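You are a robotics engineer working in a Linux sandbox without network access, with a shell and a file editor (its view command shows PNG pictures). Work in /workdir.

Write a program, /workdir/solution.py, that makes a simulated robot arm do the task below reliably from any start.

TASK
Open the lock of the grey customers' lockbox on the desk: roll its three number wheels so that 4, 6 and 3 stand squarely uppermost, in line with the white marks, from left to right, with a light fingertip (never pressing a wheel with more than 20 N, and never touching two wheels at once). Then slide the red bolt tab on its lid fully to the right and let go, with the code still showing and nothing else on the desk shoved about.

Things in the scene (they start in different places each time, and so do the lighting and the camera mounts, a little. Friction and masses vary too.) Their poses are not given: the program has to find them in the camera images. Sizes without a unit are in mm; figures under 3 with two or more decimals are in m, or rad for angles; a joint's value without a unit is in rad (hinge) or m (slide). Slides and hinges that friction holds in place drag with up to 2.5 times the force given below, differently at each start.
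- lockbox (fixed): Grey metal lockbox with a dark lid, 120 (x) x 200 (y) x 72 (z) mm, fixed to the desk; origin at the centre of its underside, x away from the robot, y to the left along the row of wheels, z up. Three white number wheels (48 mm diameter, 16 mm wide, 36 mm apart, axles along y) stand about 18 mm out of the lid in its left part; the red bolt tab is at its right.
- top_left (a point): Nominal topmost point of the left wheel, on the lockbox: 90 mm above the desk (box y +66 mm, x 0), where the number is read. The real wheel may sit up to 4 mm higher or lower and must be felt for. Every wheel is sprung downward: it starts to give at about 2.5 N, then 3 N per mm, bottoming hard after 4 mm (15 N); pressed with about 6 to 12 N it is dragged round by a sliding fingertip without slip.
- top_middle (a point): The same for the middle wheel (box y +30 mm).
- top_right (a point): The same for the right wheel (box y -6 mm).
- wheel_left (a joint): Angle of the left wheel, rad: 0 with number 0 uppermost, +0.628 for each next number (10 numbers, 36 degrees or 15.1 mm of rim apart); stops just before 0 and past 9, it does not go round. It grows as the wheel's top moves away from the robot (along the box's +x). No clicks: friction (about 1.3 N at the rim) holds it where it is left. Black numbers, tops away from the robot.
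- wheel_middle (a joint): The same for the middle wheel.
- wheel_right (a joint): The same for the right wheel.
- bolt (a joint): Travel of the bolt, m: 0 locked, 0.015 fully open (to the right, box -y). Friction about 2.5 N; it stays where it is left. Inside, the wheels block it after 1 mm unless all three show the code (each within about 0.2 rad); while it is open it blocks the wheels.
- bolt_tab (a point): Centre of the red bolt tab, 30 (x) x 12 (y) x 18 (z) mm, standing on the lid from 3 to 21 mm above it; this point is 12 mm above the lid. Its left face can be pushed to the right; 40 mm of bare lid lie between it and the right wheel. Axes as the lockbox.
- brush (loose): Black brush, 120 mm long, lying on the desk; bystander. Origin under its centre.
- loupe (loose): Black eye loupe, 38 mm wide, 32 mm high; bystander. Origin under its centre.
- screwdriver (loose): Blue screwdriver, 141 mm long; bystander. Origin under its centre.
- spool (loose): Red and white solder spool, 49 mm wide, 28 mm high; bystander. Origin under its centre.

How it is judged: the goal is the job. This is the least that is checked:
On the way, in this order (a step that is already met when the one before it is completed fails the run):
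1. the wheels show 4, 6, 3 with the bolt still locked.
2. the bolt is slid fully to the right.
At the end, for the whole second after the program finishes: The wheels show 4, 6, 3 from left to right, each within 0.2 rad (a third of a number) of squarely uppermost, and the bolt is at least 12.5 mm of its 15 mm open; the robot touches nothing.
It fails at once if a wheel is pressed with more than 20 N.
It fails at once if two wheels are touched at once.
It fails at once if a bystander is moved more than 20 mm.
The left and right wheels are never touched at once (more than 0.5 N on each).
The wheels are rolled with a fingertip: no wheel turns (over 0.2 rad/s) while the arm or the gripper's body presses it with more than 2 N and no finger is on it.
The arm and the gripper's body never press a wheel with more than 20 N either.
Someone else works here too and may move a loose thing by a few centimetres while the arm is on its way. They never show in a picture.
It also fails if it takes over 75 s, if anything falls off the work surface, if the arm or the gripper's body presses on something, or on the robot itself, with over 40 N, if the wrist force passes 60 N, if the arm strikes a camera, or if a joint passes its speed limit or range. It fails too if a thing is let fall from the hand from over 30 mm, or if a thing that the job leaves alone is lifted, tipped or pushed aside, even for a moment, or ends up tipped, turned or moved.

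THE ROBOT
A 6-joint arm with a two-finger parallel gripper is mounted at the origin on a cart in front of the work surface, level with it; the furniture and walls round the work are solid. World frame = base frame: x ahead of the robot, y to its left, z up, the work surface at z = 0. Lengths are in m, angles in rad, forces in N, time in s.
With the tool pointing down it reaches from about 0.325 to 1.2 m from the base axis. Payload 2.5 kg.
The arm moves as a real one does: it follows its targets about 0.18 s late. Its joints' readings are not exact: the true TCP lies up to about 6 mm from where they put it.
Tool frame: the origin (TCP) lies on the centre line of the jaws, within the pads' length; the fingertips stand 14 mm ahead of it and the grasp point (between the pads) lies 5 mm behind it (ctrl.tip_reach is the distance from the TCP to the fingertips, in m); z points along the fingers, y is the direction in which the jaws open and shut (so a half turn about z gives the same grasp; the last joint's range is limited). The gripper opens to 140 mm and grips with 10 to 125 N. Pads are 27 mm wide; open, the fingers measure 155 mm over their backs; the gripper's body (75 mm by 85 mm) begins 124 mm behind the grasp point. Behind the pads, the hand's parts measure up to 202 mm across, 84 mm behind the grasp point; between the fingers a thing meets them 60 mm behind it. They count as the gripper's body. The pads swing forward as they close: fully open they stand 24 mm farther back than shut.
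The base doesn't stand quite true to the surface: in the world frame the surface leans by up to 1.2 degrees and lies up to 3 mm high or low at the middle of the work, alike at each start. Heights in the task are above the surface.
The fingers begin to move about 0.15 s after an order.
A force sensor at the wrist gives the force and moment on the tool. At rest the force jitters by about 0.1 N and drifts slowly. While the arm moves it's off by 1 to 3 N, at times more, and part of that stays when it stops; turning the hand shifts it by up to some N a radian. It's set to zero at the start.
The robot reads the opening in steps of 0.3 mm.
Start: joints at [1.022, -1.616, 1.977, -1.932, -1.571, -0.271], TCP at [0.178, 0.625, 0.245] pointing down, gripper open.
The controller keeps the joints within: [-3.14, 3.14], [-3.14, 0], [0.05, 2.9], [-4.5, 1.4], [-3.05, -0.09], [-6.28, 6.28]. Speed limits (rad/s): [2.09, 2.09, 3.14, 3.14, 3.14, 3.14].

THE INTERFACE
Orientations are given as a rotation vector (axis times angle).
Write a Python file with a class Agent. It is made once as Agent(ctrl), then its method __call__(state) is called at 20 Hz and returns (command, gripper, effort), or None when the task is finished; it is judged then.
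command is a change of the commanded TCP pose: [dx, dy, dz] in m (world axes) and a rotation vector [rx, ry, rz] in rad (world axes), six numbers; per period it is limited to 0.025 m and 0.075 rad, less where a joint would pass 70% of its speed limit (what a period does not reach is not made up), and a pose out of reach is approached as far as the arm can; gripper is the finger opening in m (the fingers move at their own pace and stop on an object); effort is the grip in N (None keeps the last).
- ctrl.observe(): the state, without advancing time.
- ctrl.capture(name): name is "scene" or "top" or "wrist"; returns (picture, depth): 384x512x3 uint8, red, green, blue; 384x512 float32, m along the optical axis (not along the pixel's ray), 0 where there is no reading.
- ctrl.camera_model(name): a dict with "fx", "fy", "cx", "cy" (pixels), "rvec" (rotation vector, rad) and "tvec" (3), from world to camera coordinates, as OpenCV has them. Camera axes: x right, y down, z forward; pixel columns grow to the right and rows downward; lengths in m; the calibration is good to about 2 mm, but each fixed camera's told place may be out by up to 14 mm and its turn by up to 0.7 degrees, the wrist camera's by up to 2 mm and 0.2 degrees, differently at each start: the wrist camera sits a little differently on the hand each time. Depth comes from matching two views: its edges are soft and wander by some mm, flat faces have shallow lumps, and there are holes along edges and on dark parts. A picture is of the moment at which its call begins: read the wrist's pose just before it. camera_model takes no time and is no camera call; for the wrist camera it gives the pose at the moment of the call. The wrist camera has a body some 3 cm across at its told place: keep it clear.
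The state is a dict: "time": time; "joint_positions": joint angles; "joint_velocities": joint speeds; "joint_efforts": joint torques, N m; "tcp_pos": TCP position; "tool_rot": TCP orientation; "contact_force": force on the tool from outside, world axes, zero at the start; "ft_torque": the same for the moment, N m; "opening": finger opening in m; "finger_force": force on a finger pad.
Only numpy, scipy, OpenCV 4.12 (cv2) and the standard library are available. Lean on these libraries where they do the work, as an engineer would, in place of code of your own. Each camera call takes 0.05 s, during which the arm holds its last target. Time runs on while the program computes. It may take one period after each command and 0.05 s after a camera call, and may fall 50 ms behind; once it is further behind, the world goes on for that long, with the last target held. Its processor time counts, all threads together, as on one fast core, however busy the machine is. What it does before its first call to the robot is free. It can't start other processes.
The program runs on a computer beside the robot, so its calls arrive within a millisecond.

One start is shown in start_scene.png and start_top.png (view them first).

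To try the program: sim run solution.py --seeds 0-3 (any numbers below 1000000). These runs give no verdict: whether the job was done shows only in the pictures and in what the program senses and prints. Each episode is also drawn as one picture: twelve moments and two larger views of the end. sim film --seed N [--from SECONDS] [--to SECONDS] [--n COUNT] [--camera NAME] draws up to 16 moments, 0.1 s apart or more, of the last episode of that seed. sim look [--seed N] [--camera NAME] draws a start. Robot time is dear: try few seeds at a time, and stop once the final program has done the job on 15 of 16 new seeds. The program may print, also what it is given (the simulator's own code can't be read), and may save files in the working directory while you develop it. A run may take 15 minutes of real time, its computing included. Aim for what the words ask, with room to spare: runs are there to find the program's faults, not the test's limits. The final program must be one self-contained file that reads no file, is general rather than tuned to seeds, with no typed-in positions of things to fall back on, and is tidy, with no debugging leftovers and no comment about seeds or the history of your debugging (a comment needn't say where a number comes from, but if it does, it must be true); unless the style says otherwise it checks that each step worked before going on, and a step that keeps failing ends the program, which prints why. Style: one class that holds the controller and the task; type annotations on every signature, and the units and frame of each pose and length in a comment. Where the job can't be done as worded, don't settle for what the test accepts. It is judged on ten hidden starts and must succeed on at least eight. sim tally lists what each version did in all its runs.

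View /workdir/start_scene.png

View /workdir/start_top.png

```bash
cd /workdir; ls -la; sim --help; python3 -c "import sys,numpy,scipy,cv2;print(sys.version,numpy.__version__,scipy.__version__,cv2.__version__)"; nproc
```

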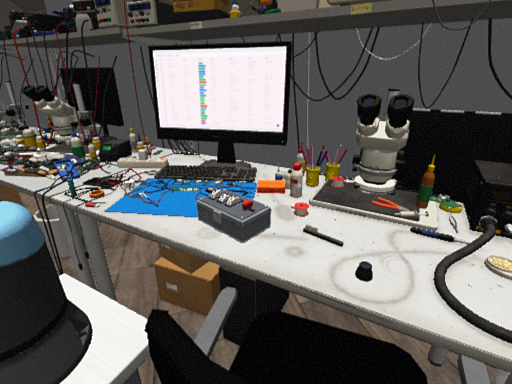

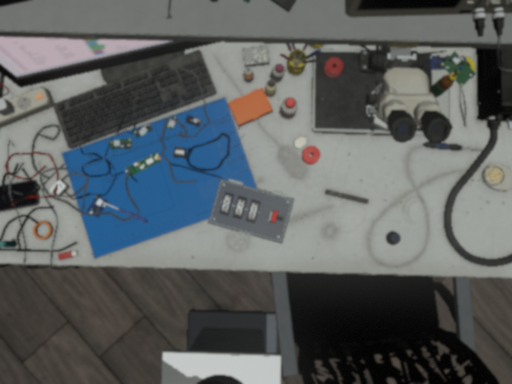

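```text
total 612
drwxr-xr-x  3 agent agent   4096 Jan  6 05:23 .
drwxr-xr-x 23 root  root    4096 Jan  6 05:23 ..
drwxr-xr-x  2 agent agent   4096 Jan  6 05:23 pics
-rw-r--r--  1 agent agent 373050 Jan  1  1970 start_scene.png
-rw-r--r--  1 agent agent 234642 Jan  1  1970 start_top.png
usage: sim [-h] {run,look,film,tally} ...

positional arguments:
  {run,look,film,tally}

options:
  -h, --help            show this help message and exit
3.13.15 (main, Aug  5 2026, 12:25:43) [GCC 15.3.0] 2.3.5 1.16.1 4.12.0
4
```

```bash
cd /workdir; for c in run look film tally; do sim $c --help; done; ls pics; sim look --seed 1 --camera top; sim look --seed 2 --camera wrist; sim look --seed 2 --camera top; ls pics
```

```text
usage: sim run [-h] [--seeds SEEDS] [--film] program

positional arguments:
  program

options:
  -h, --help     show this help message and exit
  --seeds SEEDS
  --film
usage: sim look [-h] [--seed SEED] [--camera CAMERA]

options:
  -h, --help       show this help message and exit
  --seed SEED
  --camera CAMERA
usage: sim film [-h] [--seed SEED] [--from START] [--to STOP] [--n N]
                [--camera CAMERA]

options:
  -h, --help       show this help message and exit
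  --seed SEED
  --from START
  --to STOP
  --n N
  --camera CAMERA
usage: sim tally [-h] [program]

positional arguments:
  program

options:
  -h, --help  show this help message and exit
picture: /workdir/pics/look_1.png
picture: /workdir/pics/look_2.png
picture: /workdir/pics/look_3.png
look_1.png
look_2.png
look_3.png
```

View /workdir/pics/look_1.png

View /workdir/pics/look_2.png

View /workdir/pics/look_3.png

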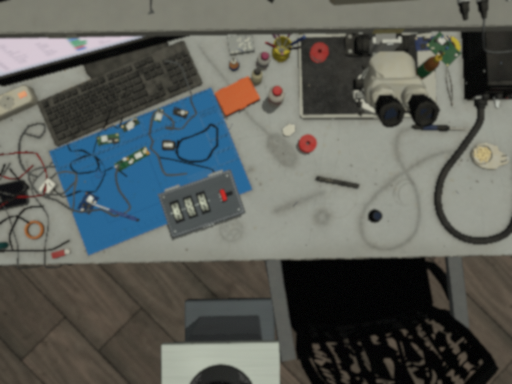

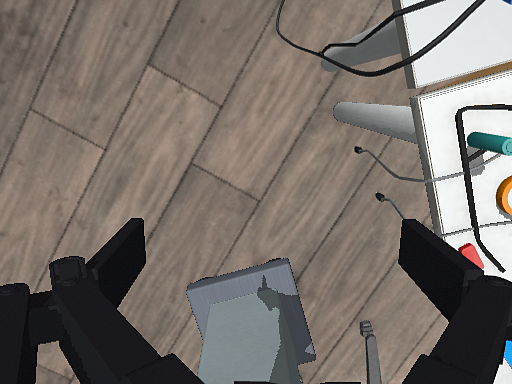

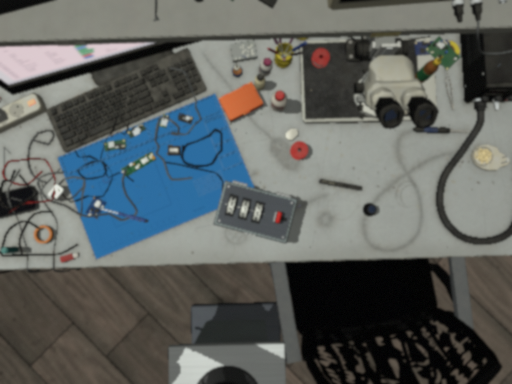

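```bash
mkdir -p /workdir/dev && cd /workdir && cat > dev/p0.py <<'E'
import numpy as np, pickle, time, os
class Agent:
    def __init__(s, ctrl): s.c=ctrl
    def __call__(s, st):
        d={'st':st}
        for n in ('top','scene','wrist'):
            d[n]=(s.c.camera_model(n),)+tuple(s.c.capture(n))
        print(st, s.c.tip_reach, [a for a in dir(s.c) if a[0]!='_'])
        for n in ('top','scene','wrist'): print(n,d[n][0])
        pickle.dump(d,open('/workdir/dev/p0_%d.pkl'%(time.time()*1000),'wb'))
        return None
E
sim run dev/p0.py --seeds 0-3; ls dev pics
```

```text
seed 0: ran (1.45 s)
  peaks (forces smoothed over 0.04 s; joint_speed as a share of its limit): {'wrist_N': 0.03, 'joint_speed': 0.0}
  printed:
    {'time': 0.0, 'joint_positions': array([ 1.021971  , -1.61631599,  1.97745558, -1.93188908, -1.57080025,
           -0.27107554]), 'joint_velocities': array([ 0.0010092 , -0.00092569, -0.00308928, -0.0002906 , -0.00339106,
            0.00032063]), 'joint_efforts': array([-6.72597406e-01, -3.98273709e+01, -4.46929425e+01, -4.26979460e+00,
           -3.28400920e-02,  4.19573130e-03]), 'tcp_pos': array([0.17826451, 0.62505647, 0.24518596]), 'tool_rot': array([ 2.50754939e+00,  1.89252995e+00, -6.61845033e-05]), 'contact_force': array([0., 0., 0.]), 'ft_torque': array([-5.78733315e-05, -8.14296264e-04,  4.92576279e-04]), 'finger_force': 0.0, 'opening': 0.140013} 0.014 ['MotionError', 'camera_model', 'capture', 'observe', 'tip_reach']
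    top {'fx': 504.35019680400154, 'fy': 504.35019680400154, 'cx': 252.21277249664206, 'cy': 187.1823904604046, 'rvec': array([ 2.17765875, -2.18409728,  0.08952748]), 'tvec': array([-0.06853472,  0.60170059,  1.34781073])}
    scene {'fx': 282.8429303123017, 'fy': 282.8429303123017, 'cx': 249.61040190746235, 'cy': 189.79145373978596, 'rvec': array([ 1.746744  , -1.06040434,  0.63846609]), 'tvec': array([-0.36632295,  0.26755533,  0.46476629])}
    wrist {'fx': 386.8652597325126, 'fy': 386.8652597325126, 'cx': 251.5177313683492, 'cy': 186.36519658860402, 'rvec': array([-2.88353766,  0.40363844,  0.04855938]), 'tvec': array([0.01272758, 0.60128932, 0.61066931])}
seed 1: ran (1.45 s)
  peaks (forces smoothed over 0.04 s; joint_speed as a share of its limit): {'wrist_N': 0.03, 'joint_speed': 0.0}
  printed:
    {'time': 0.0, 'joint_positions': array([ 1.02200615, -1.61628377,  1.97740655, -1.93192407, -1.57079032,
           -0.27098256]), 'joint_velocities': array([-0.00063877,  0.00023602, -0.00273779,  0.00060204,  0.00119474,
            0.00239999]), 'joint_efforts': array([-6.70255393e-01, -3.98415330e+01, -4.46875972e+01, -4.26819072e+00,
           -2.09057171e-02,  9.93302159e-03]), 'tcp_pos': array([0.17826102, 0.62509956, 0.24520205]), 'tool_rot': array([-2.50761482e+00, -1.89246553e+00, -3.79110289e-06]), 'contact_force': array([0., 0., 0.]), 'ft_torque': array([0.00943816, 0.00629174, 0.0035564 ]), 'finger_force': 0.0, 'opening': 0.140013} 0.014 ['MotionError', 'camera_model', 'capture', 'observe', 'tip_reach']
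    top {'fx': 504.35019680400154, 'fy': 504.35019680400154, 'cx': 252.21277249664206, 'cy': 187.1823904604046, 'rvec': array([ 2.17212499, -2.21373668,  0.06323982]), 'tvec': array([-0.06724761,  0.55964227,  1.35169251])}
    scene {'fx': 282.8429303123017, 'fy': 282.8429303123017, 'cx': 249.61040190746235, 'cy': 189.79145373978596, 'rvec': array([ 1.76359363, -1.03103662,  0.65970938]), 'tvec': array([-0.36629973,  0.26344066,  0.43681879])}
    wrist {'fx': 386.8652597325126, 'fy': 386.8652597325126, 'cx': 251.5177313683492, 'cy': 186.36519658860402, 'rvec': array([-2.88353766,  0.40363844,  0.04855938]), 'tvec': array([0.01272546, 0.60128859, 0.61067128])}
seed 2: ran (1.45 s)
  peaks (forces smoothed over 0.04 s; joint_speed as a share of its limit): {'wrist_N': 0.03, 'joint_speed': 0.0}
  printed:
    {'time': 0.0, 'joint_positions': array([ 1.02205347, -1.61628257,  1.97742916, -1.93189236, -1.57082856,
           -0.27095436]), 'joint_velocities': array([-9.35952215e-04, -1.25187163e-03,  8.12679114e-04,  1.56105427e-03,
            4.00119731e-05, -1.43168083e-03]), 'joint_efforts': array([-6.72558608e-01, -3.98510530e+01, -4.46933646e+01, -4.27000990e+00,
           -3.18601197e-02, -7.90384905e-03]), 'tcp_pos': array([0.17823059, 0.6250812 , 0.2451827 ]), 'tool_rot': array([ 2.50756390e+00,  1.89246472e+00, -5.53123979e-05]), 'contact_force': array([0., 0., 0.]), 'ft_torque': array([-0.00014489,  0.00137116,  0.00103398]), 'finger_force': 0.0, 'opening': 0.140013} 0.014 ['MotionError', 'camera_model', 'capture', 'observe', 'tip_reach']
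    top {'fx': 504.35019680400154, 'fy': 504.35019680400154, 'cx': 252.21277249664206, 'cy': 187.1823904604046, 'rvec': array([ 2.14292598, -2.21039734,  0.08231911]), 'tvec': array([-0.06243778,  0.59080283,  1.37618191])}
    scene {'fx': 282.8429303123017, 'fy': 282.8429303123017, 'cx': 249.61040190746235, 'cy': 189.79145373978596, 'rvec': array([ 1.77343109, -1.03639172,  0.66013281]), 'tvec': array([-0.3676992 ,  0.25108549,  0.46855586])}
    wrist {'fx': 386.8652597325126, 'fy': 386.8652597325126, 'cx': 251.5177313683492, 'cy': 186.36519658860402, 'rvec': array([-2.88353766,  0.40363844,  0.04855938]), 'tvec': array([0.01272135, 0.60128613, 0.61067395])}
seed 3: ran (1.45 s)
  peaks (forces smoothed over 0.04 s; joint_speed as a share of its limit): {'wrist_N': 0.03, 'joint_speed': 0.0}
  printed:
    {'time': 0.0, 'joint_positions': array([ 1.02201937, -1.61628889,  1.97739405, -1.93189635, -1.57074301,
           -0.27100109]), 'joint_velocities': array([-0.00132841,  0.00100662, -0.00044197,  0.00203544, -0.00187477,
           -0.00087204]), 'joint_efforts': array([-6.81597824e-01, -3.98670474e+01, -4.46957977e+01, -4.25789340e+00,
           -2.67637295e-02, -1.67304212e-03]), 'tcp_pos': array([0.17823717, 0.62510784, 0.24521011]), 'tool_rot': array([-2.50755260e+00, -1.89248104e+00,  3.82147336e-05]), 'contact_force': array([0., 0., 0.]), 'ft_torque': array([-0.00743014,  0.00116376,  0.00566418]), 'finger_force': 0.0, 'opening': 0.140013} 0.014 ['MotionError', 'camera_model', 'capture', 'observe', 'tip_reach']
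    top {'fx': 504.35019680400154, 'fy': 504.35019680400154, 'cx': 252.21277249664206, 'cy': 187.1823904604046, 'rvec': array([ 2.17622667, -2.20277001,  0.07210473]), 'tvec': array([-0.08297185,  0.57933808,  1.37778813])}
    scene {'fx': 282.8429303123017, 'fy': 282.8429303123017, 'cx': 249.61040190746235, 'cy': 189.79145373978596, 'rvec': array([ 1.79602201, -0.98235142,  0.66896726]), 'tvec': array([-0.36295856,  0.2507119 ,  0.46044164])}
    wrist {'fx': 386.8652597325126, 'fy': 386.8652597325126, 'cx': 251.5177313683492, 'cy': 186.36519658860402, 'rvec': array([-2.88353766,  0.40363844,  0.04855938]), 'tvec': array([0.01272569, 0.60128781, 0.61067014])}
4 run
dev:
p0.py
p0_1799213037639.pkl
p0_1799213037885.pkl
p0_1799213038065.pkl
p0_1799213038514.pkl

pics:
look_1.png
look_2.png
look_3.png
```

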